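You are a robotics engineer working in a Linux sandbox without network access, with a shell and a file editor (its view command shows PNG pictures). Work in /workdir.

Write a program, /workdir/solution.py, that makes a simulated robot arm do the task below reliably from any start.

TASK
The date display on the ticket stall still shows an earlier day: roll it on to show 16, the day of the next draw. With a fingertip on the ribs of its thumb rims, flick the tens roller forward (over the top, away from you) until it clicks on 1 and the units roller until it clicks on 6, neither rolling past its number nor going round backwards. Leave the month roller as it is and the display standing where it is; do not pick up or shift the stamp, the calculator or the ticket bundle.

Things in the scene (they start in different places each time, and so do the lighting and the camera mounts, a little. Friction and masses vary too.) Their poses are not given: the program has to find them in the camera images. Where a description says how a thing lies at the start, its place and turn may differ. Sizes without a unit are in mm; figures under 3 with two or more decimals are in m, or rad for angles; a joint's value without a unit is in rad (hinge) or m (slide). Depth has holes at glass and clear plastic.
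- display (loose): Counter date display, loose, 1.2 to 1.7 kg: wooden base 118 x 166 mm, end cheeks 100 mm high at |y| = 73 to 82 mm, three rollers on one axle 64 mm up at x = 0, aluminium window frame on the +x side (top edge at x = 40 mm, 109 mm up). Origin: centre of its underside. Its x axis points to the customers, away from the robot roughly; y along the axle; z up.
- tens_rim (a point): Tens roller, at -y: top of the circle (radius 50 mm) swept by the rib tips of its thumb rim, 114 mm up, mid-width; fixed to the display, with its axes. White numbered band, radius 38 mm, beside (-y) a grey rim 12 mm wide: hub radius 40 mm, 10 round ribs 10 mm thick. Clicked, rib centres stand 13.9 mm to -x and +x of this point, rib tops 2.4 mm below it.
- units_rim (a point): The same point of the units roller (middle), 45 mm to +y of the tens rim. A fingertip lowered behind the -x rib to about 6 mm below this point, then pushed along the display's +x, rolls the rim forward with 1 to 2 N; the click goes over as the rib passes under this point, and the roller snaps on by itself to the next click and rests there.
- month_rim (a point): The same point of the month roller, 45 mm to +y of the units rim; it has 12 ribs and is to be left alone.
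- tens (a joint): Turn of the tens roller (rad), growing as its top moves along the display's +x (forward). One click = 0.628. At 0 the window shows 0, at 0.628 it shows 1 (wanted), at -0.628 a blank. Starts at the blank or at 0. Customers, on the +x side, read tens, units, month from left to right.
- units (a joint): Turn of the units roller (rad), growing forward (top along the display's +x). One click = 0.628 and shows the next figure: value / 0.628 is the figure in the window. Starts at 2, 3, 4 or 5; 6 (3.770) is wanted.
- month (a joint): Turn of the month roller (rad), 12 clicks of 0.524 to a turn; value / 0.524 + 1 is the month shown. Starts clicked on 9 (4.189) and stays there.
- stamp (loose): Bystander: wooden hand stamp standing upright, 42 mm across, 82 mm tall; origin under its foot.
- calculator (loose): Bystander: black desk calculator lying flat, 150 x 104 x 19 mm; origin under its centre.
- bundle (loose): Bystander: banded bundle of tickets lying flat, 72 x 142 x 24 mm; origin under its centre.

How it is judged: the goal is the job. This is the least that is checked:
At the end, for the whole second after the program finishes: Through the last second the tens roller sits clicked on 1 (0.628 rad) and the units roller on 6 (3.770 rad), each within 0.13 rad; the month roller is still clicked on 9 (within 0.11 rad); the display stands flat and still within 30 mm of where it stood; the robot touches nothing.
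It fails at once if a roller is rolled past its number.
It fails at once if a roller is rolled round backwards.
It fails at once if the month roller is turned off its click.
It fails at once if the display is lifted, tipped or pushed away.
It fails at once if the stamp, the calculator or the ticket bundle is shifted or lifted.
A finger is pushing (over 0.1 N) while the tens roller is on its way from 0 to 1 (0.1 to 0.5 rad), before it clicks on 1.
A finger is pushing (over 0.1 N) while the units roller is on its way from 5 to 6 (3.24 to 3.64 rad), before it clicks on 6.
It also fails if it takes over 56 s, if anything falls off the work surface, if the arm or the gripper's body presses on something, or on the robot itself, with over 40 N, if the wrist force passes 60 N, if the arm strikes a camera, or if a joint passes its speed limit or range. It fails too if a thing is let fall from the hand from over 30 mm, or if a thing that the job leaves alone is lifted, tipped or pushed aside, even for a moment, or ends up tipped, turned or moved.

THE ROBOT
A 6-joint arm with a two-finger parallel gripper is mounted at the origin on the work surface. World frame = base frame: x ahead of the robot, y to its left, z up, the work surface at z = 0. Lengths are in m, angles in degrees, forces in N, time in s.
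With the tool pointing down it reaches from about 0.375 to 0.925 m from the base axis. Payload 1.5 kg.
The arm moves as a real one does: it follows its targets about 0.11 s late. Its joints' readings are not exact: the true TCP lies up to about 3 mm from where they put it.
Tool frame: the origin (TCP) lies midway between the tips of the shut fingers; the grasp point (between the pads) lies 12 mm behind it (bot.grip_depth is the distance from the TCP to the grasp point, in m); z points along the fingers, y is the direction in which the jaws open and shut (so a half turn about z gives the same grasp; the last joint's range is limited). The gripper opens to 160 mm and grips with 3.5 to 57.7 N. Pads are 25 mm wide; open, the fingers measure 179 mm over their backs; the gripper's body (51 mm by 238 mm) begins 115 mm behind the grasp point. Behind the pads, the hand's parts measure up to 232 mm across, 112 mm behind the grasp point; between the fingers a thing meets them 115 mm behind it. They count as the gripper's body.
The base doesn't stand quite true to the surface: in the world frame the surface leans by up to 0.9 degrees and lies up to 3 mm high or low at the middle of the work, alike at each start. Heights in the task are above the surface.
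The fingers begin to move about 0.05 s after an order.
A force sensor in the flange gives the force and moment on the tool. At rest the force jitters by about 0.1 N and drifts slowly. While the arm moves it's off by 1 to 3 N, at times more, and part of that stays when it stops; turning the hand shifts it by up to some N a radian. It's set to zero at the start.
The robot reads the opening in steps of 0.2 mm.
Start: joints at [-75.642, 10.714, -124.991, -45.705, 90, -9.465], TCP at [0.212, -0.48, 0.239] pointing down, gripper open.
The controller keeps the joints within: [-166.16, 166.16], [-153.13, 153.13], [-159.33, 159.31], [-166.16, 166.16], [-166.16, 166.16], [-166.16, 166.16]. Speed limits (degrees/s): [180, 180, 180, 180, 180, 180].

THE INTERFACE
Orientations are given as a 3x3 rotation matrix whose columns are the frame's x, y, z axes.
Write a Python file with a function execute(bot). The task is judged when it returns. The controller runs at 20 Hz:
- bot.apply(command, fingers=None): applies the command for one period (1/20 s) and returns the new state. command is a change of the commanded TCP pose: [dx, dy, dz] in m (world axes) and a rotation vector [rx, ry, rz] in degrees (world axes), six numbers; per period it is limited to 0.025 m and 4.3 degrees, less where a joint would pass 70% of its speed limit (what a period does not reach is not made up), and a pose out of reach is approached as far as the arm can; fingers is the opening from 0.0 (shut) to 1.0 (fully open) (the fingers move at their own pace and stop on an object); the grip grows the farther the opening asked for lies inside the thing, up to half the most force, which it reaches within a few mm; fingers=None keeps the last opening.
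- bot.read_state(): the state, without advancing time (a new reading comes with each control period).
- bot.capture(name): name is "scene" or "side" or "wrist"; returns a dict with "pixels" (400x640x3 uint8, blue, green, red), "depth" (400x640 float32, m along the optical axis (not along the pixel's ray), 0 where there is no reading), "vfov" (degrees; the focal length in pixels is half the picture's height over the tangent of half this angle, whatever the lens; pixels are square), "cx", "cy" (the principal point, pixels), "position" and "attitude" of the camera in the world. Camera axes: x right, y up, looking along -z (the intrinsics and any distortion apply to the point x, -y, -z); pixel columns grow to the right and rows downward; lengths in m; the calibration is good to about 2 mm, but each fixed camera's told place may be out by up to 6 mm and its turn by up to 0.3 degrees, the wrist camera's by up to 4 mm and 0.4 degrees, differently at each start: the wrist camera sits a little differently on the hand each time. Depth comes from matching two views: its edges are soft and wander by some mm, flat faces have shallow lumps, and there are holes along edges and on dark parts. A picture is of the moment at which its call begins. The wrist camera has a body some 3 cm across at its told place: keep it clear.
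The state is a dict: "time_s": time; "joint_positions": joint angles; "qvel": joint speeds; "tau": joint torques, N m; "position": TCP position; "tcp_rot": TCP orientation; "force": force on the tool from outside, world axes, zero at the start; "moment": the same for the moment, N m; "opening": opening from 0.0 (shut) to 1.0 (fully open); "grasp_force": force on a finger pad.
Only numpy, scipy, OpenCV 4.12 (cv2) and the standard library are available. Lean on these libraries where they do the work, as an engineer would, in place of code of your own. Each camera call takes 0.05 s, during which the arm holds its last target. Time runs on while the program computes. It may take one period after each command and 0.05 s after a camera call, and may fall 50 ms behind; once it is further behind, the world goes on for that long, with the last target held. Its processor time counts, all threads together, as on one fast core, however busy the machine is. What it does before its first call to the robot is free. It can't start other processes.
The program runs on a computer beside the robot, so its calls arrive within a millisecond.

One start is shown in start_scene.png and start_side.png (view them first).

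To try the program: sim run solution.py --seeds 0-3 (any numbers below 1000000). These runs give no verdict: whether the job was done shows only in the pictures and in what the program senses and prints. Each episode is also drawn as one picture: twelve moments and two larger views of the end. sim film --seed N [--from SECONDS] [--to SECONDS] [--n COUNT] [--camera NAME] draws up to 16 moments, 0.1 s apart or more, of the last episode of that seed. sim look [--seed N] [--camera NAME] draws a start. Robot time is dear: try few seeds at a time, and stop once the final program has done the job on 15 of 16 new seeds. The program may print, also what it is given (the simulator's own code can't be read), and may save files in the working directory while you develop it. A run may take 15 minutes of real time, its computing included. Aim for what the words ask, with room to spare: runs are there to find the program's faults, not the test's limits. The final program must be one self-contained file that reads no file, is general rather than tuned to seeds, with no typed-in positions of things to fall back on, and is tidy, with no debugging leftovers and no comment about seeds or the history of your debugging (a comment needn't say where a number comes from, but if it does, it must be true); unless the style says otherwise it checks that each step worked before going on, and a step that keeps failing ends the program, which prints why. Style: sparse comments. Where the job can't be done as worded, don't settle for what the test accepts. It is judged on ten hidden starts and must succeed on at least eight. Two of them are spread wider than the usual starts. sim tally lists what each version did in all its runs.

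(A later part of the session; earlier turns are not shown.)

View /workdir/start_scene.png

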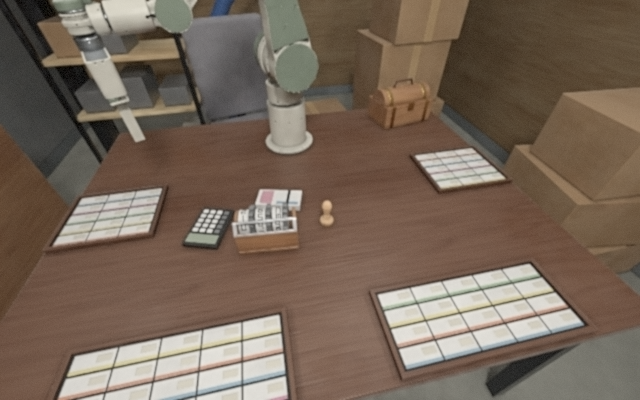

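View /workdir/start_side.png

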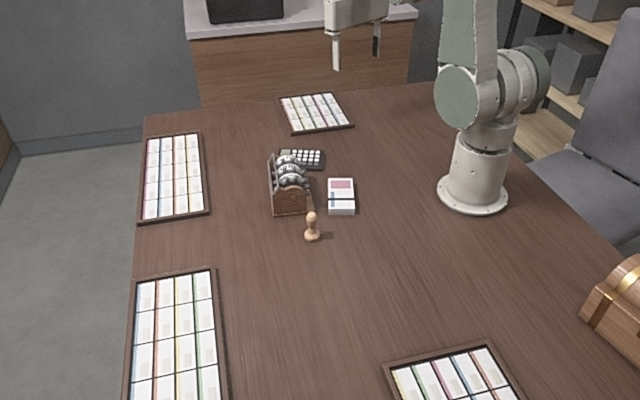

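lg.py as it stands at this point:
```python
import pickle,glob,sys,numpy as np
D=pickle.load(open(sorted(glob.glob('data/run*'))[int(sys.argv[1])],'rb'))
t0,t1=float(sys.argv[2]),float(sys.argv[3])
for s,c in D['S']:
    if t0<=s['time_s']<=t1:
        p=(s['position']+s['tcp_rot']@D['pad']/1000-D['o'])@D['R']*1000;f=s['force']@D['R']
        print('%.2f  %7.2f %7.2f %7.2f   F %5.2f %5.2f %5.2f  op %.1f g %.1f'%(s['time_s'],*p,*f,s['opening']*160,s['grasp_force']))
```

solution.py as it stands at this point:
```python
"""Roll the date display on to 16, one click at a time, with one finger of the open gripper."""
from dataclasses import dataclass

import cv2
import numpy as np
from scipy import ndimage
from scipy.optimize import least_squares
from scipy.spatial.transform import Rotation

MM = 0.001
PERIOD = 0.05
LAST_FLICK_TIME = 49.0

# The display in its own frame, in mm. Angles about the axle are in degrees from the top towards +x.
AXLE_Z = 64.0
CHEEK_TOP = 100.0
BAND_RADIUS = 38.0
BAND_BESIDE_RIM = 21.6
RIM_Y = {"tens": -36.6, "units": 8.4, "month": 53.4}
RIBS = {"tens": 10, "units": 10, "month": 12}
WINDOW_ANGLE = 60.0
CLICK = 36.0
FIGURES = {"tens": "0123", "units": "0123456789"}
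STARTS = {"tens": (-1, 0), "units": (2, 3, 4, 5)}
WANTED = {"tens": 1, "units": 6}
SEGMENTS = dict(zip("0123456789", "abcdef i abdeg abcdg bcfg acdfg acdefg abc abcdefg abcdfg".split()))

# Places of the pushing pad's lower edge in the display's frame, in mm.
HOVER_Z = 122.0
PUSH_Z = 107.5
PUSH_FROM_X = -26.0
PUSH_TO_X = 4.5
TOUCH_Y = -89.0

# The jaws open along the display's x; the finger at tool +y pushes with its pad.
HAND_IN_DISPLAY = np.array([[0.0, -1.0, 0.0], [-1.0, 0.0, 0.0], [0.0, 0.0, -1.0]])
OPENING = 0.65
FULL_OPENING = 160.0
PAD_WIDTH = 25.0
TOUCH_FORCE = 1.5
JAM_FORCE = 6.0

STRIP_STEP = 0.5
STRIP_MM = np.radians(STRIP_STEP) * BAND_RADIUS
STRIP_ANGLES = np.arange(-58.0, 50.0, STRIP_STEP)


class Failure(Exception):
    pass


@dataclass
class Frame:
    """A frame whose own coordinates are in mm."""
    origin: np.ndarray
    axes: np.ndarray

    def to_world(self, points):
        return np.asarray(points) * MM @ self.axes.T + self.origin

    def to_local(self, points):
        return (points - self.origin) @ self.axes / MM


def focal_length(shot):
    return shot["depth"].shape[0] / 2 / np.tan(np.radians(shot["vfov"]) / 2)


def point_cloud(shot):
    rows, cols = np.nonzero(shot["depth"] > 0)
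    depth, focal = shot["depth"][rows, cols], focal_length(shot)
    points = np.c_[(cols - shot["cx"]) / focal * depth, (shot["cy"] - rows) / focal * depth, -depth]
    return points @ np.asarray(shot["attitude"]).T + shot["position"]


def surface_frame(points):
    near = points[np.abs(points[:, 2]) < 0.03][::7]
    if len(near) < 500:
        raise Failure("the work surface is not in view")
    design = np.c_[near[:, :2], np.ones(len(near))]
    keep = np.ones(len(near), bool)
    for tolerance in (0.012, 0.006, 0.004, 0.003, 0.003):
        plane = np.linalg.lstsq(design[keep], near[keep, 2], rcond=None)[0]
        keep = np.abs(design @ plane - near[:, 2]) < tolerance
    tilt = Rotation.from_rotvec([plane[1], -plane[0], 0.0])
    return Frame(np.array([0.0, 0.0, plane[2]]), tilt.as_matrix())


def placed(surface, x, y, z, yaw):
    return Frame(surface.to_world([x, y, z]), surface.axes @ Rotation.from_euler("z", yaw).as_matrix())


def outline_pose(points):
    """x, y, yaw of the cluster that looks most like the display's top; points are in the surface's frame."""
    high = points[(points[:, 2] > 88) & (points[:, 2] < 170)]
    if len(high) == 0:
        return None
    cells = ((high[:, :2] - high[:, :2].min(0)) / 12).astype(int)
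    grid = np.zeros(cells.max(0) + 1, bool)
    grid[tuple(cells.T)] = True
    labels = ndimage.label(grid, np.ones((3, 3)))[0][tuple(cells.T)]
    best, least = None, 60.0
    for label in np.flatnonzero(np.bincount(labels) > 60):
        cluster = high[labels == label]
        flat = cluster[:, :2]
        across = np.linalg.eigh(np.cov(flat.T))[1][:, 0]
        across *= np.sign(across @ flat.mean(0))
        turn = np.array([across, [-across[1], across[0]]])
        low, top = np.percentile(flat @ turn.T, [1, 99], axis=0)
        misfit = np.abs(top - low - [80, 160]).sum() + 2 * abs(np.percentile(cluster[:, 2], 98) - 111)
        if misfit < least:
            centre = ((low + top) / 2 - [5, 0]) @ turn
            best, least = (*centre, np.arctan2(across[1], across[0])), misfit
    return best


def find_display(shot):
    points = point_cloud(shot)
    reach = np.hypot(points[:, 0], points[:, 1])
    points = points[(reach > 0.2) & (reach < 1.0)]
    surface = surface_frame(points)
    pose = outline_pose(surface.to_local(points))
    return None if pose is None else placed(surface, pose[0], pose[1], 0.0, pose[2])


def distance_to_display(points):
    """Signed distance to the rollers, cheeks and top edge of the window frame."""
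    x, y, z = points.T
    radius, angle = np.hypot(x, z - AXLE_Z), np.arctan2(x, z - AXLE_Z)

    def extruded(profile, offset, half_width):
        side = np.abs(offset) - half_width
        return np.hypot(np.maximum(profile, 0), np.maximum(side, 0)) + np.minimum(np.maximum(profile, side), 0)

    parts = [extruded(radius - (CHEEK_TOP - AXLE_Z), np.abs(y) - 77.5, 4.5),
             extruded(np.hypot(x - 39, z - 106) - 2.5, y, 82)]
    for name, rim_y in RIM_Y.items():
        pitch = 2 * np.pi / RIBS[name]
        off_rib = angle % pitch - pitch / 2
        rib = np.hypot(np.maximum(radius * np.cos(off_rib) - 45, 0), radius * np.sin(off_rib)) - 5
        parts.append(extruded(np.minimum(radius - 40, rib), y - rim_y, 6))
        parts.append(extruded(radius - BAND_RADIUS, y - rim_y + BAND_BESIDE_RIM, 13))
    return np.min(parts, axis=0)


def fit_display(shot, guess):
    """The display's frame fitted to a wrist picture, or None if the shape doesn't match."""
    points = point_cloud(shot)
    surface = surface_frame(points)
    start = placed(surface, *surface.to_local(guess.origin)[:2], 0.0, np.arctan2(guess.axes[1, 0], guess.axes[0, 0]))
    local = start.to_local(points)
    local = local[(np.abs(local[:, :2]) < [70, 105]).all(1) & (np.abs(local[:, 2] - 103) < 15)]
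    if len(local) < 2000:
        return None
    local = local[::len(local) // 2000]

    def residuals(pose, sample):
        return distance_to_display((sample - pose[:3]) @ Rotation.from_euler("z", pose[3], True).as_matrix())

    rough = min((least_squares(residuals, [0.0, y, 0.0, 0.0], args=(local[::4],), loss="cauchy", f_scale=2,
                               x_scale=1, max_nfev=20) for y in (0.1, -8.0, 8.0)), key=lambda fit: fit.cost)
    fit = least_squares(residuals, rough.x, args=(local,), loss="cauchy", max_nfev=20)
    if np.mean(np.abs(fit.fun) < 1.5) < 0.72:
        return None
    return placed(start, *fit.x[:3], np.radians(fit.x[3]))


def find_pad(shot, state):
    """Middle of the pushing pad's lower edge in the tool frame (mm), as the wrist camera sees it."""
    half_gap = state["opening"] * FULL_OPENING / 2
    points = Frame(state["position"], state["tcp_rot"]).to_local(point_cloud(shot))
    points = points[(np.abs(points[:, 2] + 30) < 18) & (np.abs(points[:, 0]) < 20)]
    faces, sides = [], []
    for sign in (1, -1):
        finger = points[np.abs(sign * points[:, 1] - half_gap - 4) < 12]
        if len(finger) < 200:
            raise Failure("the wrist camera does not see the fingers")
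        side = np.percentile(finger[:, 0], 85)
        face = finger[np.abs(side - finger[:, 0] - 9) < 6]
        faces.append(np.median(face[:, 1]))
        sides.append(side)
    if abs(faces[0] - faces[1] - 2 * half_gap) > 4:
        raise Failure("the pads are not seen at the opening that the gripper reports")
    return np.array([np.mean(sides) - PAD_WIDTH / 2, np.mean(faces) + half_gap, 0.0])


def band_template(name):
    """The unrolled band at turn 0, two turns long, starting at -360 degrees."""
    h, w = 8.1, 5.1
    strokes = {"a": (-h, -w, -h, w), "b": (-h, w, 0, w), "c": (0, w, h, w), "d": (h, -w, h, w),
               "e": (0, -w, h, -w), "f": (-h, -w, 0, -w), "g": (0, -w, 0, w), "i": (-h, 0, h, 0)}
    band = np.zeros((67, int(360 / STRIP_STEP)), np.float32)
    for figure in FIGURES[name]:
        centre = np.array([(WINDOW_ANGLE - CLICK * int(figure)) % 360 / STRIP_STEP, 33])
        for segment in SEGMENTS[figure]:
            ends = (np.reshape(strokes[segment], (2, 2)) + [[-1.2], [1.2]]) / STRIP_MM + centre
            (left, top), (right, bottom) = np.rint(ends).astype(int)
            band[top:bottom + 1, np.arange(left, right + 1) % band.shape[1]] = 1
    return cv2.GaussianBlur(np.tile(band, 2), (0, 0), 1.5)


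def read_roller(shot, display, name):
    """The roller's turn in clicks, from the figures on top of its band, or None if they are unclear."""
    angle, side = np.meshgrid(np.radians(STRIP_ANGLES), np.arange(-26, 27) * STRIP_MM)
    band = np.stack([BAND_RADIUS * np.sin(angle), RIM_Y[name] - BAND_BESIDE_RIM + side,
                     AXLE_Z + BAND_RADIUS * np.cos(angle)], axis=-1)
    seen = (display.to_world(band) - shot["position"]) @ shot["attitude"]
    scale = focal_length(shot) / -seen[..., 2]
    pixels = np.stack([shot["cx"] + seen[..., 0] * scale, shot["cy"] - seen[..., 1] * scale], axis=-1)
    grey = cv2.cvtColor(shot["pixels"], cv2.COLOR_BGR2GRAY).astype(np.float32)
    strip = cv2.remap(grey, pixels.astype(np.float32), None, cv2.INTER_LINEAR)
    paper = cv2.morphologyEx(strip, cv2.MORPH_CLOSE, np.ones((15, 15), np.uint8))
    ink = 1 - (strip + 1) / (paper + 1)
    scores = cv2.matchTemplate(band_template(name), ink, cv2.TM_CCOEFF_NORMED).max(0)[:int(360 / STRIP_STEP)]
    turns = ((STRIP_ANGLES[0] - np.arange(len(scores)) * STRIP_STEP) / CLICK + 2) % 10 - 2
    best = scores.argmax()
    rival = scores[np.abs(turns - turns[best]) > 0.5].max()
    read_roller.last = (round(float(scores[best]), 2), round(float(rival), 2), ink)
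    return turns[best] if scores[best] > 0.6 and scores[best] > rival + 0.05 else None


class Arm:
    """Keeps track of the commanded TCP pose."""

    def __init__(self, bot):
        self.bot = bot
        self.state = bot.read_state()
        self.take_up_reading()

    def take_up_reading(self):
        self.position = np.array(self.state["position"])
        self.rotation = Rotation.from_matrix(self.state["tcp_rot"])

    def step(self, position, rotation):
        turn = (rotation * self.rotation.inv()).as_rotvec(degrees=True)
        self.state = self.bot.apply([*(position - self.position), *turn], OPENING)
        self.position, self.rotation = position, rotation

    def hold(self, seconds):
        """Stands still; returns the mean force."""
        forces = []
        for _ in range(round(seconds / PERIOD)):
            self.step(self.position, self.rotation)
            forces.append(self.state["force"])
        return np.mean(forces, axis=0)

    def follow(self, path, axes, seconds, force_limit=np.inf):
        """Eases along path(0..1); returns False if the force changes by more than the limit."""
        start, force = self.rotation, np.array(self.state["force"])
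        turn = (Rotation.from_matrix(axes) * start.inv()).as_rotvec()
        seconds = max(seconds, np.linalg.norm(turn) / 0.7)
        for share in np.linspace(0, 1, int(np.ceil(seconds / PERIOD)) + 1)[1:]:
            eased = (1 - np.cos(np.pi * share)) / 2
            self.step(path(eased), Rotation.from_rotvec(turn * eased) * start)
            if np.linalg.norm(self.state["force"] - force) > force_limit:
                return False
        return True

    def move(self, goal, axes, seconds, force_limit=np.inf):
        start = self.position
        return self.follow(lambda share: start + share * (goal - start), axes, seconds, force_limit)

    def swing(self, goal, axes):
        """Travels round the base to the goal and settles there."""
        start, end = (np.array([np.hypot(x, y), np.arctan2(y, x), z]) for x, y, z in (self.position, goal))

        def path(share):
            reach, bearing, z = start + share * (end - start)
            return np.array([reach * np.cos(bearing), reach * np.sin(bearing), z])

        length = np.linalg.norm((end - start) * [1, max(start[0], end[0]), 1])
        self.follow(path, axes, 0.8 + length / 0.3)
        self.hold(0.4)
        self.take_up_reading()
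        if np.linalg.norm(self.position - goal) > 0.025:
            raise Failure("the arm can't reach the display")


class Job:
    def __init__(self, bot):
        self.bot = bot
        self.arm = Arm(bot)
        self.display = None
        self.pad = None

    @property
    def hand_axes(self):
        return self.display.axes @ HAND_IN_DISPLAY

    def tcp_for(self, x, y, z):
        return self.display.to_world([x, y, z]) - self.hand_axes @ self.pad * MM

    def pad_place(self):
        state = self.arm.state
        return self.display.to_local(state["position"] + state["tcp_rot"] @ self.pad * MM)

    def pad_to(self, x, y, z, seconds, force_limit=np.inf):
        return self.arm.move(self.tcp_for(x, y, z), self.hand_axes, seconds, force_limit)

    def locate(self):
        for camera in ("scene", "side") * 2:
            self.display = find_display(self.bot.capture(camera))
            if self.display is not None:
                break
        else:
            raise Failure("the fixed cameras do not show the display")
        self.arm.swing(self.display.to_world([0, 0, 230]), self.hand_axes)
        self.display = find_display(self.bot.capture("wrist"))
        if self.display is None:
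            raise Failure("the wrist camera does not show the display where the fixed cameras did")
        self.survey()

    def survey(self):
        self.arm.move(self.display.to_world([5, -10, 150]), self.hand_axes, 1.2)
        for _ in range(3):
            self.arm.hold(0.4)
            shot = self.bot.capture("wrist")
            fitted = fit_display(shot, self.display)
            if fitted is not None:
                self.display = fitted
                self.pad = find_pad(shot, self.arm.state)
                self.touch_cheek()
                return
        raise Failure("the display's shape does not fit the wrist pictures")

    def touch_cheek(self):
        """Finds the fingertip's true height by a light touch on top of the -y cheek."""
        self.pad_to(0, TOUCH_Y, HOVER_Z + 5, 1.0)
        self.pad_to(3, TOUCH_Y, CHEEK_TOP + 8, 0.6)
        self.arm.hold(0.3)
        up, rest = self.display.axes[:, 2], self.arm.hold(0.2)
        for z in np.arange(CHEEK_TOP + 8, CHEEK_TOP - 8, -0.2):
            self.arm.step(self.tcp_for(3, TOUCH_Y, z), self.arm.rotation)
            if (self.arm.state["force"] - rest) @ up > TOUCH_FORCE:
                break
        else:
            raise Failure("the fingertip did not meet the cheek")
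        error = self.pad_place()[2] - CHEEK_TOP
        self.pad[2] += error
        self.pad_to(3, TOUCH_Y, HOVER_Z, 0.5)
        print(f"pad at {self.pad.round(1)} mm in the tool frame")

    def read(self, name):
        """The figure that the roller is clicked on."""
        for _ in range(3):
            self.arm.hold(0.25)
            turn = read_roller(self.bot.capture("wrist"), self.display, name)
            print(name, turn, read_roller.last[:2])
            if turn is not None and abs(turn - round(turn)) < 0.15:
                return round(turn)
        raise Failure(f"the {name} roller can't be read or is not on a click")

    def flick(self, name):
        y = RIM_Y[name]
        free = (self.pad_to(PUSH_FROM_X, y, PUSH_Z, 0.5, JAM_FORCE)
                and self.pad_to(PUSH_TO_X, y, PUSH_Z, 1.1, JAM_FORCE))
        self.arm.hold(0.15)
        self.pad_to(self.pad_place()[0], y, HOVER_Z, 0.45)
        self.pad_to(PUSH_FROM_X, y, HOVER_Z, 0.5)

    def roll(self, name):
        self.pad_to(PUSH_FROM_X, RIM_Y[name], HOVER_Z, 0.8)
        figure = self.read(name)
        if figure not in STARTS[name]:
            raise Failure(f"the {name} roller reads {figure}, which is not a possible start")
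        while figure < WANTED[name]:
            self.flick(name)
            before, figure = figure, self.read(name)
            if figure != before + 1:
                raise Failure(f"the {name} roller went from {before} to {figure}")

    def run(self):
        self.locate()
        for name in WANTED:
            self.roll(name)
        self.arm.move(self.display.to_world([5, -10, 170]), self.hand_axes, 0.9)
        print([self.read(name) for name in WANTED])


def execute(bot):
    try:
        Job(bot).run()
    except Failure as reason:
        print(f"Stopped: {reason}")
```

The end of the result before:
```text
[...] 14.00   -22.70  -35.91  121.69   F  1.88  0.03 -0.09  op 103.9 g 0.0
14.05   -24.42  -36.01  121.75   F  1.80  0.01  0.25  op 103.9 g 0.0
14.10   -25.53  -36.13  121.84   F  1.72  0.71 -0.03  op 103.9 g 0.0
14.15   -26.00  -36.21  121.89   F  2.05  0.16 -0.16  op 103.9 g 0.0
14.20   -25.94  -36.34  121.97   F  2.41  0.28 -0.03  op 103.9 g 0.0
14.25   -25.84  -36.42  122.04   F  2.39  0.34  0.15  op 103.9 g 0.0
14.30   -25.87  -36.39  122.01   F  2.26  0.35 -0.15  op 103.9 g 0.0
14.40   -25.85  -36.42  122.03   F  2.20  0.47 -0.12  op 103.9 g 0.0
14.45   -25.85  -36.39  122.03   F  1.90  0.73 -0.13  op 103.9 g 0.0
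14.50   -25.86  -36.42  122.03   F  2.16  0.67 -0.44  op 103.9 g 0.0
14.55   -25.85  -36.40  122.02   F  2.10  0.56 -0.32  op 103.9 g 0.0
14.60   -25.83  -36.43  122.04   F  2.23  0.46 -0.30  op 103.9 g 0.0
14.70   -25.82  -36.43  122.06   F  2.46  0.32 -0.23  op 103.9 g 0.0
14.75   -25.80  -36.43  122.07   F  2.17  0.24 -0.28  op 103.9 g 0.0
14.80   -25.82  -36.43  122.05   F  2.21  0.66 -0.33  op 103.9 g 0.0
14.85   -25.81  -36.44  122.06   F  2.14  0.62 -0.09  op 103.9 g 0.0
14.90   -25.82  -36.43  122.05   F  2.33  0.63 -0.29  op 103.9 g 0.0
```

```bash
cd /workdir; cat > v2.py <<'E'
import pickle,glob,sys,numpy as np,cv2
D=pickle.load(open(sorted(glob.glob('data/run*'))[int(sys.argv[1])],'rb'))
W=[c for c in D['C'] if c[0]=='wrist']
idx=[int(a) for a in sys.argv[2:]]
ims=[cv2.resize(W[i][2]['pixels'][80:380,240:540],None,fx=2.5,fy=2.5,interpolation=cv2.INTER_CUBIC) for i in idx]
while len(ims)%2: ims.append(ims[0]*0)
cv2.imwrite('pics/a.png',np.vstack([np.hstack(ims[i:i+2]) for i in range(0,len(ims),2)]))
E
python3 v2.py -1 2 3; sim film --seed 1 --from 12.6 --to 14.1 --n 16 --camera wrist
```

View /workdir/pics/a.png

```text
picture: /workdir/pics/part_0_1.png
```

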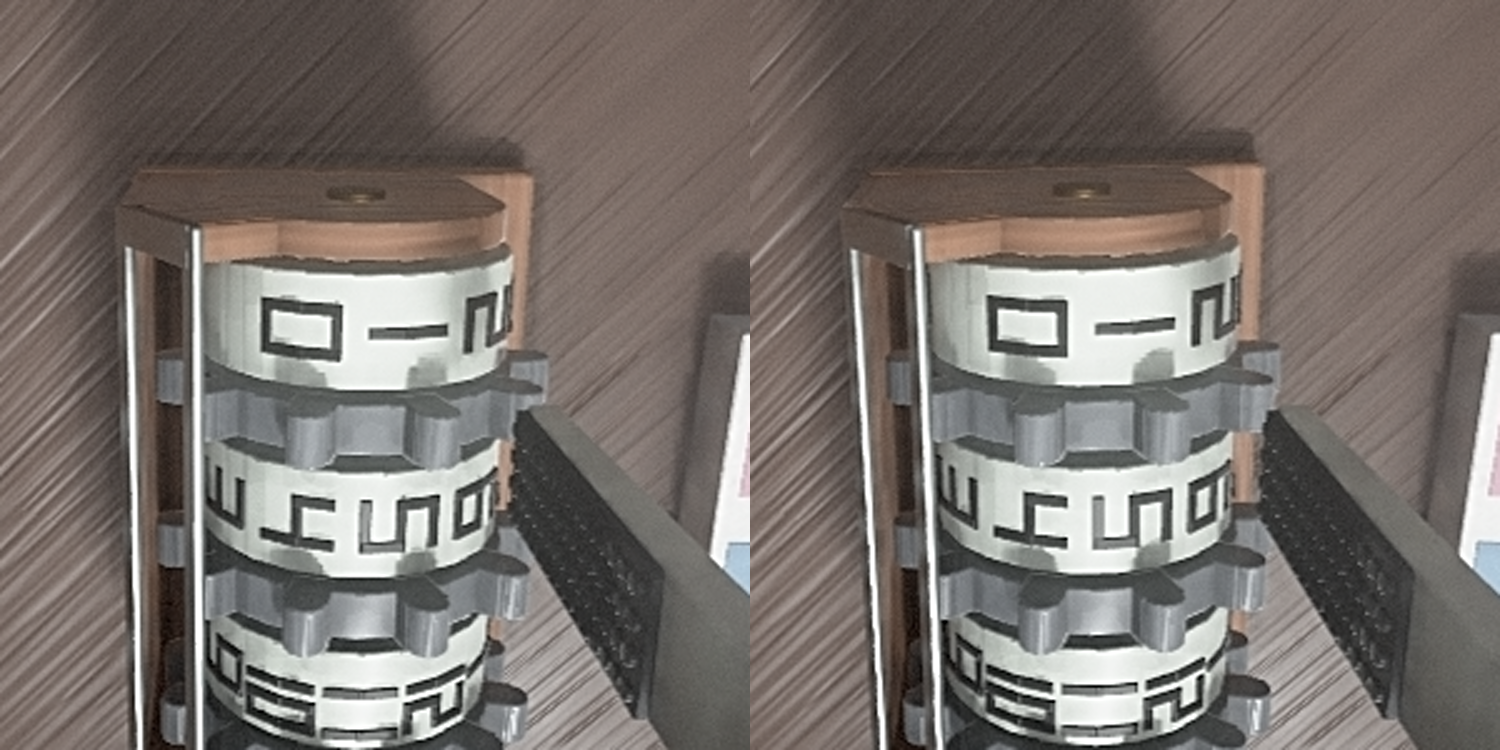

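```bash
cd /workdir; python3 - <<'E'
s=open('solution.py').read()
s=s.replace("""PUSH_Z = 107.5
PUSH_FROM_X = -26.0
PUSH_TO_X = 4.5
""","""STROKE_START_X = -24.0
STROKE_END_X = 4.5
STROKE_END_Z = 109.5
STROKE_CURVE = 0.0115
""").replace("JAM_FORCE = 6.0","JAM_FORCE = 4.5")
a=s.index("    def read(self, name):");b=s.index("def execute")
s=s[:a]+'''    def read(self, *names):
        """Refits the display and returns the figures that the named rollers are clicked on."""
        for _ in range(3):
            self.arm.hold(0.25)
            shot = self.bot.capture("wrist")
            fitted = fit_display(shot, self.display)
            if fitted is None:
                continue
            print("moved", self.display.to_local(fitted.origin).round(2))
            self.display = fitted
            turns = [read_roller(shot, fitted, name) for name in names]
            print(names, turns, read_roller.last[:2])
            if all(turn is not None and abs(turn - round(turn)) < 0.15 for turn in turns):
                return [round(turn) for turn in turns]
        raise Failure(f"can't read {' and '.join(names)} as resting on a click")

    def flick(self, name):
        """The stroke climbs faster than the rib does: on a level one the pad's friction locks the roller."""
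        y = RIM_Y[name]

        def stroke(share):
            x = STROKE_START_X + share * (STROKE_END_X - STROKE_START_X)
            return self.tcp_for(x, y, STROKE_END_Z - STROKE_CURVE * (STROKE_END_X - x) ** 2)

        if self.arm.move(stroke(0), self.hand_axes, 0.8, JAM_FORCE):
            self.arm.hold(0.15)
            if self.arm.follow(stroke, self.hand_axes, 1.4, JAM_FORCE):
                self.arm.hold(0.15)
        self.pad_to(self.pad_place()[0], y, HOVER_Z, 0.5)
        self.pad_to(STROKE_START_X, y, HOVER_Z, 0.5)

    def roll(self, name):
        self.pad_to(STROKE_START_X, RIM_Y[name], HOVER_Z, 0.8)
        figure, = self.read(name)
        if figure not in STARTS[name]:
            raise Failure(f"the {name} roller reads {figure}, which is not a possible start")
        while figure < WANTED[name]:
            self.flick(name)
            before, (figure,) = figure, self.read(name)
            if figure != before + 1:
                raise Failure(f"the {name} roller went from {before} to {figure}")

    def run(self):
        self.locate()
        for name in WANTED:
            self.roll(name)
        self.arm.move(self.display.to_world([5, -10, 160]), self.hand_axes, 0.9)
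        print(self.read(*WANTED))


'''+s[b:]
open('solution.py','w').write(s)
E
cat solution.py wrap.txt > dev.py; sim run dev.py --seeds 1; python3 lg.py -1 12 19.5
```

```text
seed 1: ran (35.33 s, 1.07 s of it while the program computed)
  peaks (forces smoothed over 0.04 s; joint_speed as a share of its limit): {'wrist_N': 5.01, 'joint_speed': 0.22}
  printed:
    pad at [-2.6 50.4 -0.9] mm in the tool frame
    moved [-0.11  0.01 -0.05]
    ('tens',) [np.float64(-1.0138888888888893)] (0.94, 0.39)
    moved [0.1  0.02 0.07]
    ('tens',) [np.float64(-0.027777777777778567)] (0.93, 0.42)
    moved [-0.09 -0.06 -0.03]
    ('tens',) [np.float64(0.9861111111111107)] (0.95, 0.54)
    moved [-0.12 -0.   -0.17]
    ('units',) [np.float64(2.9861111111111107)] (0.92, 0.74)
    moved [ 0.16  0.04 -0.02]
    ('units',) [np.float64(3.9861111111111107)] (0.94, 0.7)
    moved [-0.05  0.04  0.01]
    ('units',) [np.float64(4.986111111111111)] (0.92, 0.72)
    moved [-0.08 -0.03 -0.01]
    ('units',) [np.float64(5.986111111111111)] (0.93, 0.7)
    moved [0.29 0.04 0.22]
    ('tens', 'units') [np.float64(0.9861111111111107), np.float64(5.972222222222222)] (0.93, 0.71)
    [1, 6]
seed 1 drawn, picture: /workdir/pics/film_4_1.png
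1 run
12.00   -23.68  -36.62  122.19   F  1.70 -0.45 -0.64  op 103.9 g 0.0
12.05   -23.58  -36.63  122.20   F  1.66 -0.05 -0.05  op 103.9 g 0.0
12.10   -23.39  -36.78  121.87   F  2.24 -0.02 -0.21  op 103.9 g 0.0
12.15   -23.40  -36.81  120.94   F  1.95  0.11 -0.05  op 103.9 g 0.0
12.20   -23.51  -36.70  119.46   F  2.19  0.59  0.28  op 103.9 g 0.0
12.25   -23.69  -36.61  117.62   F  2.08  0.47  0.34  op 103.9 g 0.0
12.30   -23.85  -36.49  115.52   F  2.18  0.17  0.78  op 103.9 g 0.0
12.35   -23.95  -36.43  113.32   F  1.90 -0.21 -0.11  op 103.9 g 0.0
12.40   -24.05  -36.36  111.06   F  1.73 -0.14  0.56  op 103.9 g 0.0
12.45   -24.11  -36.33  108.83   F  1.99  0.24  0.49  op 103.9 g 0.0
12.50   -24.18  -36.29  106.69   F  1.87  0.71  0.63  op 103.9 g 0.0
12.55   -24.24  -36.25  104.74   F  2.15  0.07  0.51  op 103.9 g 0.0
12.60   -24.28  -36.25  103.05   F  1.99  0.62  0.35  op 103.9 g 0.0
12.65   -24.29  -36.24  101.68   F  2.10  0.57  0.46  op 103.9 g 0.0
12.70   -24.30  -36.24  100.67   F  1.79  0.54  0.55  op 103.9 g 0.0
12.75   -24.30  -36.23  100.05   F  1.36  0.54  0.11  op 103.9 g 0.0
12.80   -24.27  -36.28   99.85   F  1.82  0.49  0.06  op 103.9 g 0.0
12.85   -24.11  -36.39   99.98   F  2.12  0.48  0.27  op 103.9 g 0.0
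12.90   -23.96  -36.49  100.11   F  2.33  0.32  0.28  op 103.9 g 0.0
12.95   -24.05  -36.44  100.03   F  1.91  0.59  0.47  op 103.9 g 0.0
13.00   -24.06  -36.42  100.01   F  1.70  0.15  0.11  op 103.9 g 0.0
13.05   -24.00  -36.46  100.07   F  1.72  0.37  0.57  op 103.9 g 0.0
13.10   -24.04  -36.24  100.01   F  1.56  0.42 -0.06  op 103.9 g 0.0
13.15   -23.64  -36.04  100.21   F  1.45  0.65 -0.02  op 103.9 g 0.0
13.20   -22.67  -36.18  100.83   F  1.32  0.49  0.27  op 103.9 g 0.0
13.25   -21.47  -36.32  101.60   F  2.54  0.30  0.12  op 103.9 g 0.0
13.30   -20.22  -36.39  102.36   F  2.18  0.57  0.08  op 103.9 g 0.0
13.35   -19.05  -36.41  103.04   F  1.66 -0.08 -0.38  op 103.9 g 0.1
13.40   -17.93  -36.35  103.63   F  0.71 -0.08 -0.77  op 103.9 g 0.4
13.45   -17.00  -36.32  104.09   F -0.15 -0.25 -1.53  op 103.9 g 0.8
13.50   -15.92  -36.19  104.52   F -0.02  0.30 -1.35  op 104.1 g 0.3
13.55   -13.60  -36.25  105.54   F  1.45  0.60 -0.57  op 103.9 g 0.3
13.60   -11.56  -36.36  106.45   F  0.91  0.25 -0.66  op 103.9 g 0.3
13.65    -9.87  -36.47  107.09   F  1.57  0.00 -0.89  op 103.9 g 0.2
13.70    -8.22  -36.47  107.63   F  1.13  0.29 -1.13  op 103.9 g 0.2
13.75    -6.58  -36.46  108.11   F  1.71  0.01 -0.31  op 103.9 g 0.1
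13.80    -4.99  -36.46  108.60   F  1.50 -0.23 -0.63  op 103.9 g 0.0
13.85    -3.37  -36.49  109.14   F  2.07  0.54 -0.86  op 103.9 g 0.0
13.90    -1.87  -36.58  109.61   F  1.74  0.46 -0.22  op 103.9 g 0.0
13.95    -0.55  -36.59  109.83   F  1.59  0.61 -0.17  op 103.9 g 0.0
14.00     0.53  -36.52  109.84   F  1.70  0.09 -0.04  op 103.9 g 0.0
14.05     1.46  -36.41  109.71   F  1.70  0.09  0.15  op 103.9 g 0.0
14.10     2.29  -36.36  109.62   F  1.65  0.70 -0.01  op 103.9 g 0.0
14.15     2.98  -36.31  109.52   F  1.93  0.05 -0.09  op 103.9 g 0.0
14.20     3.59  -36.30  109.46   F  2.08  0.18  0.08  op 103.9 g 0.0
14.25     4.02  -36.29  109.42   F  1.82  0.25  0.29  op 103.9 g 0.0
14.30     4.27  -36.29  109.38   F  1.73  0.33 -0.14  op 103.9 g 0.0
14.35     4.39  -36.26  109.36   F  1.59  0.27 -0.07  op 103.9 g 0.0
14.40     4.37  -36.27  109.35   F  1.57  0.48 -0.09  op 103.9 g 0.0
14.45     4.36  -36.26  109.33   F  1.23  0.67 -0.10  op 103.9 g 0.0
14.50     4.31  -36.22  109.30   F  1.68  0.75 -0.39  op 103.9 g 0.0
14.55     4.08  -36.06  109.19   F  1.79  0.56 -0.44  op 103.9 g 0.0
14.60     3.60  -35.83  109.41   F  2.01  0.33 -1.09  op 103.9 g 0.0
14.65     3.57  -35.78  110.64   F  1.50  0.17 -0.58  op 103.9 g 0.0
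14.70     3.83  -35.95  112.61   F  2.18 -0.06 -0.61  op 103.9 g 0.0
14.75     4.15  -36.18  114.91   F  1.84 -0.12 -0.81  op 103.9 g 0.0
14.80     4.47  -36.35  117.25   F  2.01  0.15 -0.36  op 103.9 g 0.0
14.85     4.71  -36.50  119.36   F  2.01  0.67  0.38  op 103.9 g 0.0
14.90     4.80  -36.63  120.96   F  1.82  0.42 -0.13  op 103.9 g 0.0
14.95     4.88  -36.64  121.99   F  1.59  0.40 -0.10  op 103.9 g 0.0
15.00     4.84  -36.63  122.42   F  1.72 -0.07 -0.17  op 103.9 g 0.0
15.05     4.54  -36.54  122.52   F  2.60  0.38 -0.20  op 103.9 g 0.0
15.10     2.91  -36.09  122.33   F  2.04 -0.01  0.34  op 103.9 g 0.0
15.15    -0.33  -35.86  122.00   F  2.19  0.11 -0.56  op 103.9 g 0.0
15.20    -4.59  -35.75  121.74   F  1.99  0.07 -1.18  op 103.9 g 0.0
15.25    -9.25  -35.65  121.61   F  2.23  0.50 -0.72  op 103.9 g 0.0
15.30   -13.90  -35.74  121.62   F  1.86  0.93 -0.77  op 103.9 g 0.0
15.35   -18.04  -35.86  121.68   F  1.75 -0.36  0.07  op 103.9 g 0.0
15.40   -21.32  -36.04  121.77   F  1.77  0.13  0.00  op 103.9 g 0.0
15.45   -23.45  -36.18  121.83   F  1.07  0.07 -0.06  op 103.9 g 0.0
15.50   -24.30  -36.32  121.91   F  1.57 -0.03 -0.43  op 103.9 g 0.0
15.55   -24.21  -36.53  122.01   F  1.86  0.30 -0.36  op 103.9 g 0.0
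15.60   -24.00  -36.64  122.15   F  1.85  0.14 -0.32  op 103.9 g 0.0
15.65   -24.08  -36.61  122.13   F  1.83  0.34 -0.53  op 103.9 g 0.0
15.87   -24.05  -36.59  122.11   F  1.63  0.32 -0.55  op 103.9 g 0.0
15.92   -23.96  -36.61  122.15   F  2.06  0.67 -0.45  op 103.9 g 0.0
15.97   -23.74  -36.77  122.17   F  1.68  0.65  0.03  op 103.9 g 0.0
16.02   -23.46  -36.94  121.81   F  1.72  0.40  0.39  op 103.9 g 0.0
16.07   -23.36  -37.06  120.92   F  1.47  0.44 -0.04  op 103.9 g 0.0
16.12   -23.45  -37.00  119.48   F  1.53  0.18 -0.17  op 103.9 g 0.0
16.17   -23.67  -36.83  117.60   F  2.25  0.87  0.47  op 103.9 g 0.0
16.22   -23.87  -36.69  115.50   F  1.42  0.48  0.18  op 103.9 g 0.0
16.27   -24.00  -36.59  113.30   F  2.34  0.99 -0.13  op 103.9 g 0.0
16.32   -24.10  -36.56  111.05   F  2.50  0.34  0.31  op 103.9 g 0.0
16.37   -24.13  -36.50  108.84   F  1.52  0.26  0.05  op 103.9 g 0.0
16.42   -24.20  -36.46  106.71   F  1.90  0.35  0.02  op 103.9 g 0.0
16.47   -24.25  -36.43  104.78   F  1.86  0.43 -0.52  op 103.9 g 0.0
16.52   -24.27  -36.45  103.10   F  1.52  0.68 -0.12  op 103.9 g 0.0
16.57   -24.30  -36.42  101.74   F  1.55  0.60 -0.29  op 103.9 g 0.0
16.62   -24.31  -36.42  100.71   F  2.25  0.44  0.11  op 103.9 g 0.0
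16.67   -24.29  -36.44  100.13   F  1.68  0.45 -0.05  op 103.9 g 0.0
16.72   -24.24  -36.46   99.93   F  1.84  0.64  0.16  op 103.9 g 0.0
16.77   -24.11  -36.58  100.06   F  1.53  0.39  0.21  op 103.9 g 0.0
16.82   -23.95  -36.63  100.16   F  1.54  0.52  0.50  op 103.9 g 0.0
16.87   -24.03  -36.59  100.09   F  1.79  0.16 -0.08  op 103.9 g 0.0
16.92   -23.99  -36.46  100.07   F  1.69  0.24  0.12  op 103.9 g 0.0
16.97   -23.82  -36.37  100.14   F  1.60  0.09  0.49  op 103.9 g 0.0
17.02   -23.84  -36.03  100.07   F  1.47  0.31 -0.14  op 103.9 g 0.0
17.07   -23.41  -35.85  100.30   F  1.28  0.59 -0.54  op 103.9 g 0.0
17.12   -22.49  -35.94  100.87   F  1.70  0.30 -0.38  op 103.9 g 0.0
17.17   -21.29  -36.13  101.65   F  1.92  0.41 -0.05  op 103.9 g 0.0
17.22   -20.05  -36.22  102.41   F  1.69  0.48 -0.51  op 103.9 g 0.0
17.27   -18.97  -36.28  103.08   F  0.62  0.01 -1.09  op 103.9 g 0.5
17.32   -18.16  -36.22  103.50   F  0.20 -0.40 -2.32  op 103.9 g 0.7
17.37   -16.97  -36.16  104.05   F  0.03 -0.95 -1.96  op 103.9 g 0.4
17.42   -14.95  -36.18  105.00   F  0.71  0.36 -1.02  op 103.9 g 0.4
17.47   -13.15  -36.21  105.79   F  1.28  0.15 -0.68  op 103.9 g 0.3
17.52   -11.47  -36.28  106.48   F  1.27 -0.02 -0.95  op 103.9 g 0.3
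17.57    -9.79  -36.31  107.10   F  1.21  0.56 -0.67  op 103.9 g 0.2
17.62    -8.12  -36.32  107.64   F  1.35  0.73 -0.75  op 103.9 g 0.1
17.67    -6.46  -36.33  108.13   F  1.30  0.41 -0.51  op 103.9 g 0.1
17.72    -4.86  -36.36  108.64   F  2.24  0.58 -0.57  op 103.9 g 0.0
17.77    -3.23  -36.41  109.18   F  1.47  0.72 -0.10  op 103.9 g 0.0
17.82    -1.76  -36.48  109.64   F  1.69  0.42 -0.41  op 103.9 g 0.0
17.87    -0.40  -36.51  109.90   F  2.26 -0.05  0.22  op 103.9 g 0.0
17.92     0.65  -36.41  109.86   F  2.06  0.16 -0.21  op 103.9 g 0.0
17.97     1.58  -36.33  109.78   F  1.93  0.35 -0.30  op 103.9 g 0.0
18.02     2.41  -36.26  109.66   F  1.53  0.55 -0.17  op 103.9 g 0.0
18.07     3.12  -36.23  109.58   F  1.98  0.42 -0.01  op 103.9 g 0.0
18.12     3.71  -36.25  109.53   F  1.76 -0.22 -0.04  op 103.9 g 0.0
18.17     4.12  -36.26  109.50   F  1.47  0.14  0.11  op 103.9 g 0.0
18.22     4.37  -36.26  109.43   F  1.62 -0.02  0.28  op 103.9 g 0.0
18.27     4.48  -36.28  109.45   F  1.53 -0.10 -0.10  op 103.9 g 0.0
18.32     4.42  -36.28  109.40   F  1.37  0.05 -0.05  op 103.9 g 0.0
18.37     4.40  -36.27  109.41   F  1.47 -0.14  0.32  op 103.9 g 0.0
18.42     4.38  -36.25  109.38   F  1.26  0.14  0.14  op 103.9 g 0.0
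18.47     4.15  -36.08  109.26   F  1.41 -0.01  0.20  op 103.9 g 0.0
18.52     3.71  -35.86  109.51   F  1.55  0.33 -0.51  op 103.9 g 0.0
18.57     3.65  -35.75  110.70   F  1.10  0.44 -0.49  op 103.9 g 0.0
18.62     3.93  -35.92  112.69   F  2.16  0.38 -0.60  op 103.9 g 0.0
18.67     4.24  -36.16  114.98   F  1.85 -0.29 -0.48  op 103.9 g 0.0
18.72     4.54  -36.33  117.32   F  1.49 -0.19 -0.39  op 103.9 g 0.0
18.77     4.75  -36.48  119.40   F  2.25  0.69 -0.02  op 103.9 g 0.0
18.82     4.86  -36.57  121.02   F  1.59  0.20 -0.14  op 103.9 g 0.0
18.87     4.96  -36.60  122.08   F  1.79  0.04  0.42  op 103.9 g 0.0
18.92     4.92  -36.58  122.51   F  1.53  0.06 -0.13  op 103.9 g 0.0
18.97     4.63  -36.48  122.61   F  2.60 -0.18 -0.20  op 103.9 g 0.0
19.02     2.95  -36.07  122.40   F  2.71  0.50 -0.19  op 103.9 g 0.0
19.07    -0.30  -35.85  122.05   F  2.18  0.30 -0.51  op 103.9 g 0.0
19.12    -4.53  -35.71  121.80   F  1.89  0.44 -0.69  op 103.9 g 0.0
19.17    -9.19  -35.64  121.68   F  1.15  0.14  0.02  op 103.9 g 0.0
19.22   -13.86  -35.72  121.65   F  1.86 -0.06 -0.08  op 103.9 g 0.0
19.27   -17.96  -35.87  121.74   F  1.71 -0.27 -0.67  op 103.9 g 0.0
19.32   -21.22  -36.03  121.84   F  1.59 -0.12 -0.17  op 103.9 g 0.0
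19.37   -23.36  -36.17  121.91   F  1.33 -0.19 -0.35  op 103.9 g 0.0
19.42   -24.20  -36.29  121.96   F  1.57  0.11 -0.48  op 103.9 g 0.0
19.47   -24.12  -36.52  122.08   F  1.66  0.02 -0.24  op 103.9 g 0.0
```

View /workdir/pics/film_4_1.png

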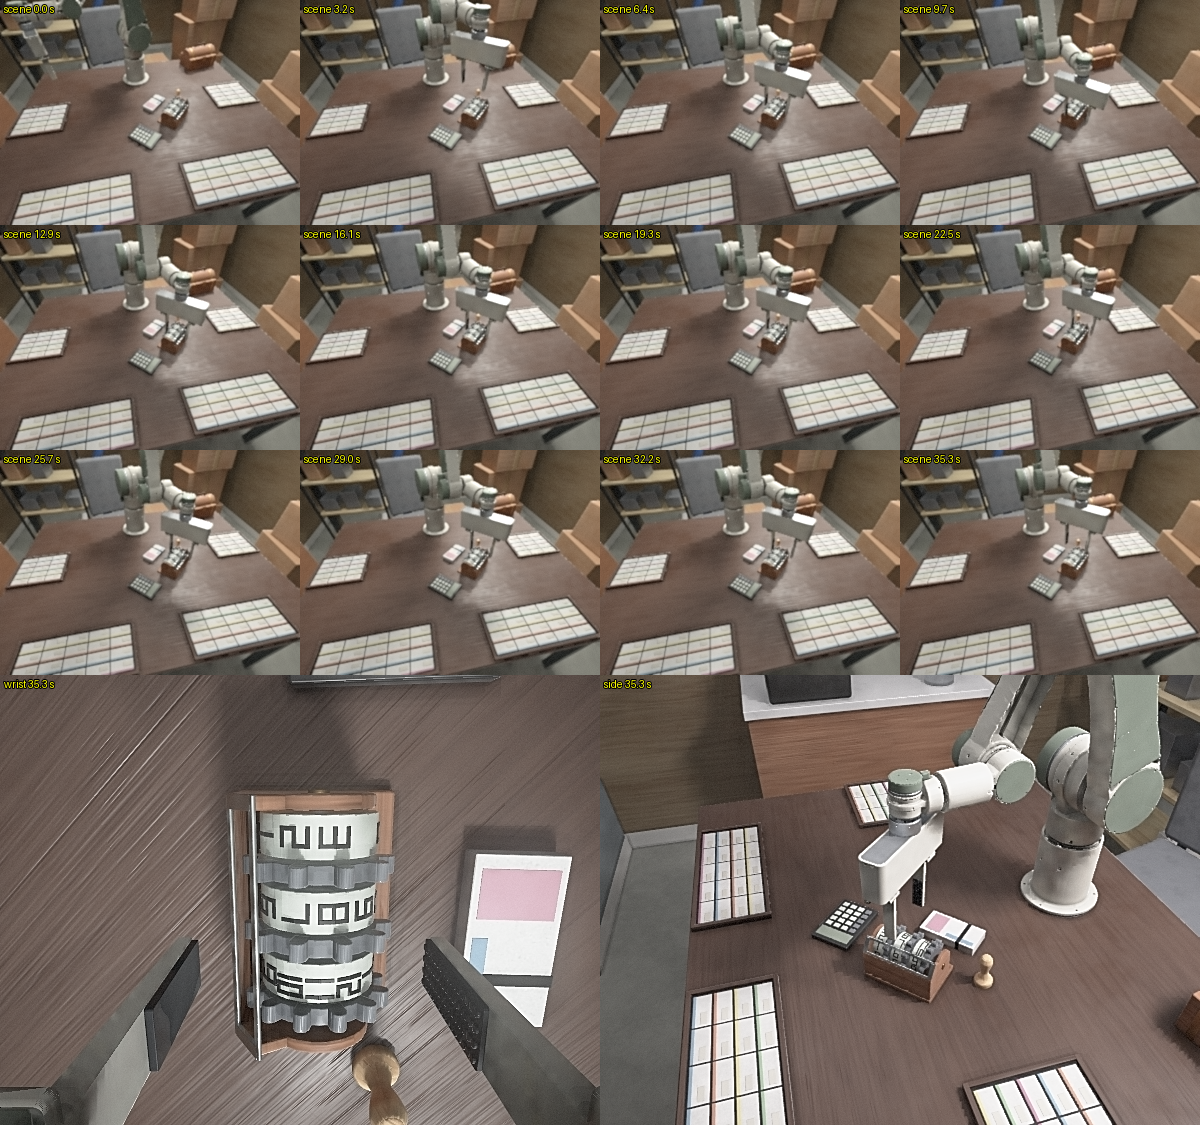

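```bash
cd /workdir; python3 - <<'E'
s=open('solution.py').read()
s=s.replace("LAST_FLICK_TIME = 49.0","LAST_FLICK_TIME = 48.0\nTRIES = 3")
s=s.replace("JAM_FORCE = 4.5","JAM_FORCE = 6.0\nMOST_DISPLAY_SHIFT = 12.0")
s=s.replace("    read_roller.last = (round(float(scores[best]), 2), round(float(rival), 2), ink)\n","")
s=s.replace("""loss="cauchy", f_scale=2,
                               x_scale=1, max_nfev=20) for y in (0.1, -8.0, 8.0)), key=lambda fit: fit.cost)""","""loss="cauchy", f_scale=2,
                               max_nfev=20) for y in (1.0, -8.0, 8.0)), key=lambda fit: fit.cost)""")
a=s.index("def find_pad");b=s.index("def band_template")
s=s[:a]+'''def find_pad(shot, state):
    """Middle of the pushing pad's lower edge in the tool frame (mm) as the wrist camera sees it, or None."""
    half_gap = state["opening"] * FULL_OPENING / 2
    x, y, z = Frame(state["position"], state["tcp_rot"]).to_local(point_cloud(shot)).T
    fingers = (np.abs(z + 30) < 18) & (np.abs(x) < 20) & (np.abs(np.abs(y) - half_gap - 4) < 12)
    if fingers.sum() < 400:
        return None
    side = np.percentile(x[fingers], 85)
    offset = y - np.sign(y) * half_gap
    faces = fingers & (np.abs(side - x - 9) < 6) & (np.abs(offset) < 7)
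    if faces.sum() < 100:
        return None
    return np.array([side - PAD_WIDTH / 2, half_gap + np.median(offset[faces]), 0.0])


'''+s[b:]
a=s.index("class Job")
s=s[:a]+'''class Job:
    def __init__(self, bot):
        self.bot = bot
        self.arm = Arm(bot)
        self.display = None
        self.first_seen = None
        self.pad = None

    @property
    def hand_axes(self):
        return self.display.axes @ HAND_IN_DISPLAY

    def tcp_for(self, place):
        return self.display.to_world(place) - self.hand_axes @ self.pad * MM

    def pad_place(self):
        state = self.arm.state
        return self.display.to_local(state["position"] + state["tcp_rot"] @ self.pad * MM)

    def pad_to(self, place, seconds, force_limit=np.inf):
        return self.arm.move(self.tcp_for(place), self.hand_axes, seconds, force_limit)

    def hover(self, x, y):
        """Brings the pad over a place and checks that it got there."""
        place = np.array([x, y, HOVER_Z])
        for _ in range(TRIES + 1):
            distance = np.linalg.norm(self.pad_place() - place)
            if distance < 1.5:
                return
            self.arm.take_up_reading()
            self.pad_to(place, 0.4 + distance / 150)
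            self.arm.hold(0.3)
        raise Failure("the arm can't bring the finger into place")

    def locate(self):
        for camera in ("scene", "side") * TRIES:
            self.display = find_display(self.bot.capture(camera))
            if self.display is not None:
                break
        else:
            raise Failure("the fixed cameras do not show the display")
        self.arm.swing(self.display.to_world([0, 0, 230]), self.hand_axes)
        for _ in range(TRIES):
            outline = find_display(self.bot.capture("wrist"))
            if outline is not None:
                self.display = outline
                break
        self.arm.move(self.display.to_world([5, -10, 155]), self.hand_axes, 1.2)
        self.arm.hold(0.4)
        for shot in self.views():
            self.pad = find_pad(shot, self.arm.state)
            if self.pad is not None:
                return
        raise Failure("the wrist camera does not show the display and the fingers clearly")

    def views(self):
        """Yields wrist pictures to which the display has been fitted, each from a slightly different place."""
        for shift in ([0, 0, 0], [-20, 10, 20], [35, -20, 0]):
            if any(shift):
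                self.arm.move(self.arm.position + self.display.axes @ shift * MM, self.hand_axes, 0.6)
                self.arm.hold(0.3)
            shot = self.bot.capture("wrist")
            fitted = fit_display(shot, self.display)
            if fitted is None:
                continue
            self.display, self.first_seen = fitted, self.first_seen or fitted
            if self.display_shift() > MOST_DISPLAY_SHIFT:
                raise Failure("the display is sliding away")
            yield shot

    def display_shift(self):
        return np.linalg.norm(self.first_seen.to_local(self.display.origin))

    def touch_cheek(self):
        """Finds the fingertip's true height by a light touch on top of the -y cheek."""
        self.hover(TOUCH_X, TOUCH_Y)
        self.pad_to([TOUCH_X, TOUCH_Y, CHEEK_TOP + 8], 0.6)
        self.arm.hold(0.3)
        up, rest = self.display.axes[:, 2], self.arm.hold(0.2)
        for z in np.arange(CHEEK_TOP + 8, CHEEK_TOP - 8, -0.2):
            self.arm.step(self.tcp_for([TOUCH_X, TOUCH_Y, z]), self.arm.rotation)
            felt = (self.arm.state["force"] - rest) @ up > TOUCH_FORCE
            if felt and (self.arm.hold(0.15) - rest) @ up > 2 * TOUCH_FORCE:
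                self.pad[2] += self.pad_place()[2] - CHEEK_TOP
                self.pad_to([TOUCH_X, TOUCH_Y, HOVER_Z], 0.5)
                self.arm.hold(0.3)
                return
        raise Failure("the fingertip did not meet the cheek")

    def read(self, *names):
        """The figures that the named rollers are clicked on; the blank counts as -1."""
        for shot in self.views():
            turns = [read_roller(shot, self.display, name) for name in names]
            if all(turn is not None and abs(turn - round(turn)) < 0.15 for turn in turns):
                return [round(turn) for turn in turns]
        raise Failure(f"{' and '.join(names)} can't be read as resting on a click")

    def flick(self, name):
        """The stroke climbs faster than the rib does: on a level one the pad's friction locks the roller."""
        y = RIM_Y[name]

        def stroke(share):
            x = STROKE_START_X + share * (STROKE_END_X - STROKE_START_X)
            return self.tcp_for([x, y, STROKE_END_Z - STROKE_CURVE * (STROKE_END_X - x) ** 2])

        self.hover(STROKE_START_X, y)
        free = self.arm.move(stroke(0), self.hand_axes, 0.8, JAM_FORCE)
        if free:
            self.arm.hold(0.15)
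            free = self.arm.follow(stroke, self.hand_axes, 1.4, JAM_FORCE)
        if free:
            self.arm.hold(0.15)
        else:
            print(f"The finger met too much force on the {name} rim.")
        self.pad_to([self.pad_place()[0], y, HOVER_Z], 0.5)
        self.pad_to([STROKE_START_X, y, HOVER_Z], 0.5)
        self.arm.hold(0.25)

    def roll(self, name):
        self.hover(STROKE_START_X, RIM_Y[name])
        [figure] = self.read(name)
        if figure not in STARTS[name]:
            raise Failure(f"the {name} roller reads {figure}, which is not a possible start")
        figures = [figure]
        while figure < WANTED[name]:
            if figures.count(figure) > TRIES:
                raise Failure(f"the {name} roller will not click on from {figure}")
            if self.arm.state["time_s"] > LAST_FLICK_TIME:
                raise Failure(f"time has run out with the {name} roller on {figure}")
            self.flick(name)
            [figure] = self.read(name)
            if figure - figures[-1] not in (0, 1):
                raise Failure(f"the {name} roller went from {figures[-1]} to {figure}")
            figures.append(figure)
        print(f"{name}: {' -> '.join(map(str, figures))}")

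    def withdraw(self):
        self.arm.move(self.arm.position + [0, 0, 0.04], self.arm.rotation.as_matrix(), 0.7)
        self.arm.hold(0.3)

    def run(self):
        try:
            self.locate()
            self.touch_cheek()
            for name in WANTED:
                self.roll(name)
        finally:
            self.withdraw()
        shown = self.read(*WANTED)
        if shown != list(WANTED.values()):
            raise Failure(f"the display ends up showing {shown}")
        print(f"Done: the display shows {shown[0]}{shown[1]}, {self.display_shift():.1f} mm from where it stood.")


def execute(bot):
    try:
        Job(bot).run()
    except Failure as reason:
        print(f"Stopped: {reason}.")
'''
s=s.replace("TOUCH_Y = -89.0","TOUCH_X = 3.0\nTOUCH_Y = -89.0")
open('solution.py','w').write(s)
E
cat solution.py wrap.txt > dev.py; sim run dev.py --seeds 2-5
cat > ev.py <<'E'
import pickle,glob,sys,numpy as np,cv2
import solution as S
src=open('solution.py').read()
src=src.replace("    return turns[best] if","    LOG.append((scores[best],scores[best]-rival))\n    return turns[best] if").replace("    if np.mean(np.abs(fit.fun)","    INL.append(np.mean(np.abs(fit.fun)<1.5))\n    if np.mean(np.abs(fit.fun)").replace("        if misfit < least","        MIS.append(round(float(misfit)))\n        if misfit < least").replace("    if faces.sum() < 100","    print('  padpts',fingers.sum(),faces.sum())\n    if faces.sum() < 100")
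G={'LOG':[],'INL':[],'MIS':[],'__name__':'solution'};exec(src,G)
for fn in sorted(glob.glob('data/run*'))[-int(sys.argv[1]):]:
    D=pickle.load(open(fn,'rb'));F=S.Frame(D['o'],D['R'])
    print(fn,'o',D['o'].round(3),'yaw',np.degrees(np.arctan2(D['R'][1,0],D['R'][0,0])).round(1),'pad',D['pad'].round(1))
    for k in('LOG','INL'):G[k].clear()
    for i,(n,s,c) in enumerate(D['C']):
        if i<2:
            G['MIS'].clear();f=G['find_display'](c);print('  ',n,G['MIS'],F.to_local(f.origin).round(1),np.degrees(np.arctan2(f.axes[1,0],f.axes[0,0])).round(1))
        else:
            f=G['fit_display'](c,F)
            if i==2:G['find_pad'](c,s)
            for nm in S.WANTED:G['read_roller'](c,f,nm)
    print('   inl',np.round(G['INL'],2),'min score/margin',np.min(G['LOG'],0).round(2))
    J=np.array([s['joint_positions'] for s,c in D['S']]);print('   J',J.min(0).round(),J.max(0).round())
    P=np.array([F.to_local(s['position']+s['tcp_rot']@D['pad']/1000) for s,c in D['S']]);Fo=np.array([s['force']@D['R'] for s,c in D['S']]);g=np.array([s['grasp_force'] for s,c in D['S']])
    k=(P[:,2]<113)&(P[:,1]>-50);Fm=Fo[k]-np.median(Fo[k],0)
    print('   stroke F',Fm.min(0).round(1),Fm.max(0).round(1),'g',g[k].max().round(2),'contact x',P[k&(g>0.03),0].min().round(1),P[k&(g>0.03),0].max().round(1),'g in 0.1..0.3rad',g[k&(P[:,0]>-14)&(P[:,0]<-6)&(P[:,2]<109)].mean().round(2))
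E
python3 ev.py 4
```

```text
seed 2: ran (27.69 s, 0.79 s of it while the program computed)
  peaks (forces smoothed over 0.04 s; joint_speed as a share of its limit): {'wrist_N': 7.09, 'joint_speed': 0.26}
  printed:
    tens: 0 -> 1
    units: 4 -> 5 -> 6
    Done: the display shows 16, 0.3 mm from where it stood.
seed 3: ran (18.88 s, 0.53 s of it while the program computed)
  peaks (forces smoothed over 0.04 s; joint_speed as a share of its limit): {'wrist_N': 5.37, 'joint_speed': 0.26}
  printed:
    Stopped the display is sliding away
seed 4: ran (23.09 s, 0.64 s of it while the program computed)
  peaks (forces smoothed over 0.04 s; joint_speed as a share of its limit): {'wrist_N': 6.82, 'joint_speed': 0.31}
  printed:
    tens: 0 -> 1
    units: 5 -> 6
    Done: the display shows 16, 0.2 mm from where it stood.
seed 5: ran (26.07 s, 0.87 s of it while the program computed)
  peaks (forces smoothed over 0.04 s; joint_speed as a share of its limit): {'wrist_N': 7.19, 'joint_speed': 0.31}
  printed:
    tens: -1 -> 0 -> 1
    Stopped units can't be read as resting on a click
seed 2 drawn, picture: /workdir/pics/film_8_2.png
seed 3 drawn, picture: /workdir/pics/film_8_3.png
seed 4 drawn, picture: /workdir/pics/film_8_4.png
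seed 5 drawn, picture: /workdir/pics/film_8_5.png
4 run
data/run_17992153727.pkl o [ 0.63  -0.148  0.002] yaw 1.6 pad [-0.8 52.9 -2.3]
   scene [357, 233, 7] [-16.   -0.7  -3.5] -5.2
   wrist [9] [-17.1   0.4   4.3] -6.5
  padpts 3734 1351
   inl [0.88 0.89 0.89] min score/margin [0.91 0.23]
   J [ -76.   11. -125.  -63.   89.   -9.] [ -22.   43. -102.  -42.   91.   74.]
   stroke F [-1.5 -0.6 -2.7] [2.1 0.6 0.8] g 1.2 contact x -37.5 -15.6 g in 0.1..0.3rad nan
data/run_17992153784.pkl o [ 0.603  0.005 -0.002] yaw -20.7 pad [-0.2 52.8  2.4]
   scene [357, 229, 7] [-1.2 -4.2  6.3] -20.3
   wrist [2] [-0.9 -0.5  0.4] -21.5
  padpts 3764 1288
   inl [0.91 0.92 0.91 0.91 0.9  0.91] min score/margin [0.93 0.19]
   J [ -76.   11. -125.  -65.   89.   -9.] [  -8.   39. -109.  -41.   90.  103.]
   stroke F [-1.5 -1.1 -2.2] [0.7 0.8 0.7] g 0.93 contact x -19.1 -4.5 g in 0.1..0.3rad 0.23
data/run_17992153809.pkl o [ 0.53   0.188 -0.001] yaw -19.2 pad [ 1.9 53.8  0.5]
   scene [347, 226, 5] [ 3.5 -1.2  0. ] -18.1
   wrist [6] [-0.3 -0.8  0.6] -20.0
  padpts 3542 1259
   inl [0.85 0.86 0.85 0.86 0.84 0.84 0.84] min score/margin [0.88 0.17]
   J [ -76.   11. -127.  -72.   89.   -9.] [  12.   34. -118.  -44.   90.  121.]
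   stroke F [-2.  -0.5 -2.3] [0.8 0.8 0.9] g 1.0 contact x -19.0 -4.6 g in 0.1..0.3rad 0.24
data/run_17992153829.pkl o [ 0.501  0.057 -0.   ] yaw 3.9 pad [-3.7 53.7 -0.9]
   scene [338, 224, 5] [-1.3 -4.2 -2. ] 5.0
   wrist [3] [-1.6 -1.   0.7] 2.8
  padpts 3698 1295
   inl [0.91 0.91 0.92 0.9  0.9  0.9  0.9 ] min score/margin [0.93 0.19]
   J [ -76.    8. -134.  -75.   89.   -9.] [  -2.   34. -125.  -45.   90.   84.]
   stroke F [-1.9 -0.9 -2.1] [0.7 0.8 0.8] g 0.9 contact x -19.0 -4.2 g in 0.1..0.3rad 0.23
/workdir/ev.py:21: RuntimeWarning: Mean of empty slice.
  print('   stroke F',Fm.min(0).round(1),Fm.max(0).round(1),'g',g[k].max().round(2),'contact x',P[k&(g>0.03),0].min().round(1),P[k&(g>0.03),0].max().round(1),'g in 0.1..0.3rad',g[k&(P[:,0]>-14)&(P[:,0]<-6)&(P[:,2]<109)].mean().round(2))
numpy/_core/_methods.py:144: RuntimeWarning: invalid value encountered in scalar divide
  ret = ret.dtype.type(ret / rcount)
```

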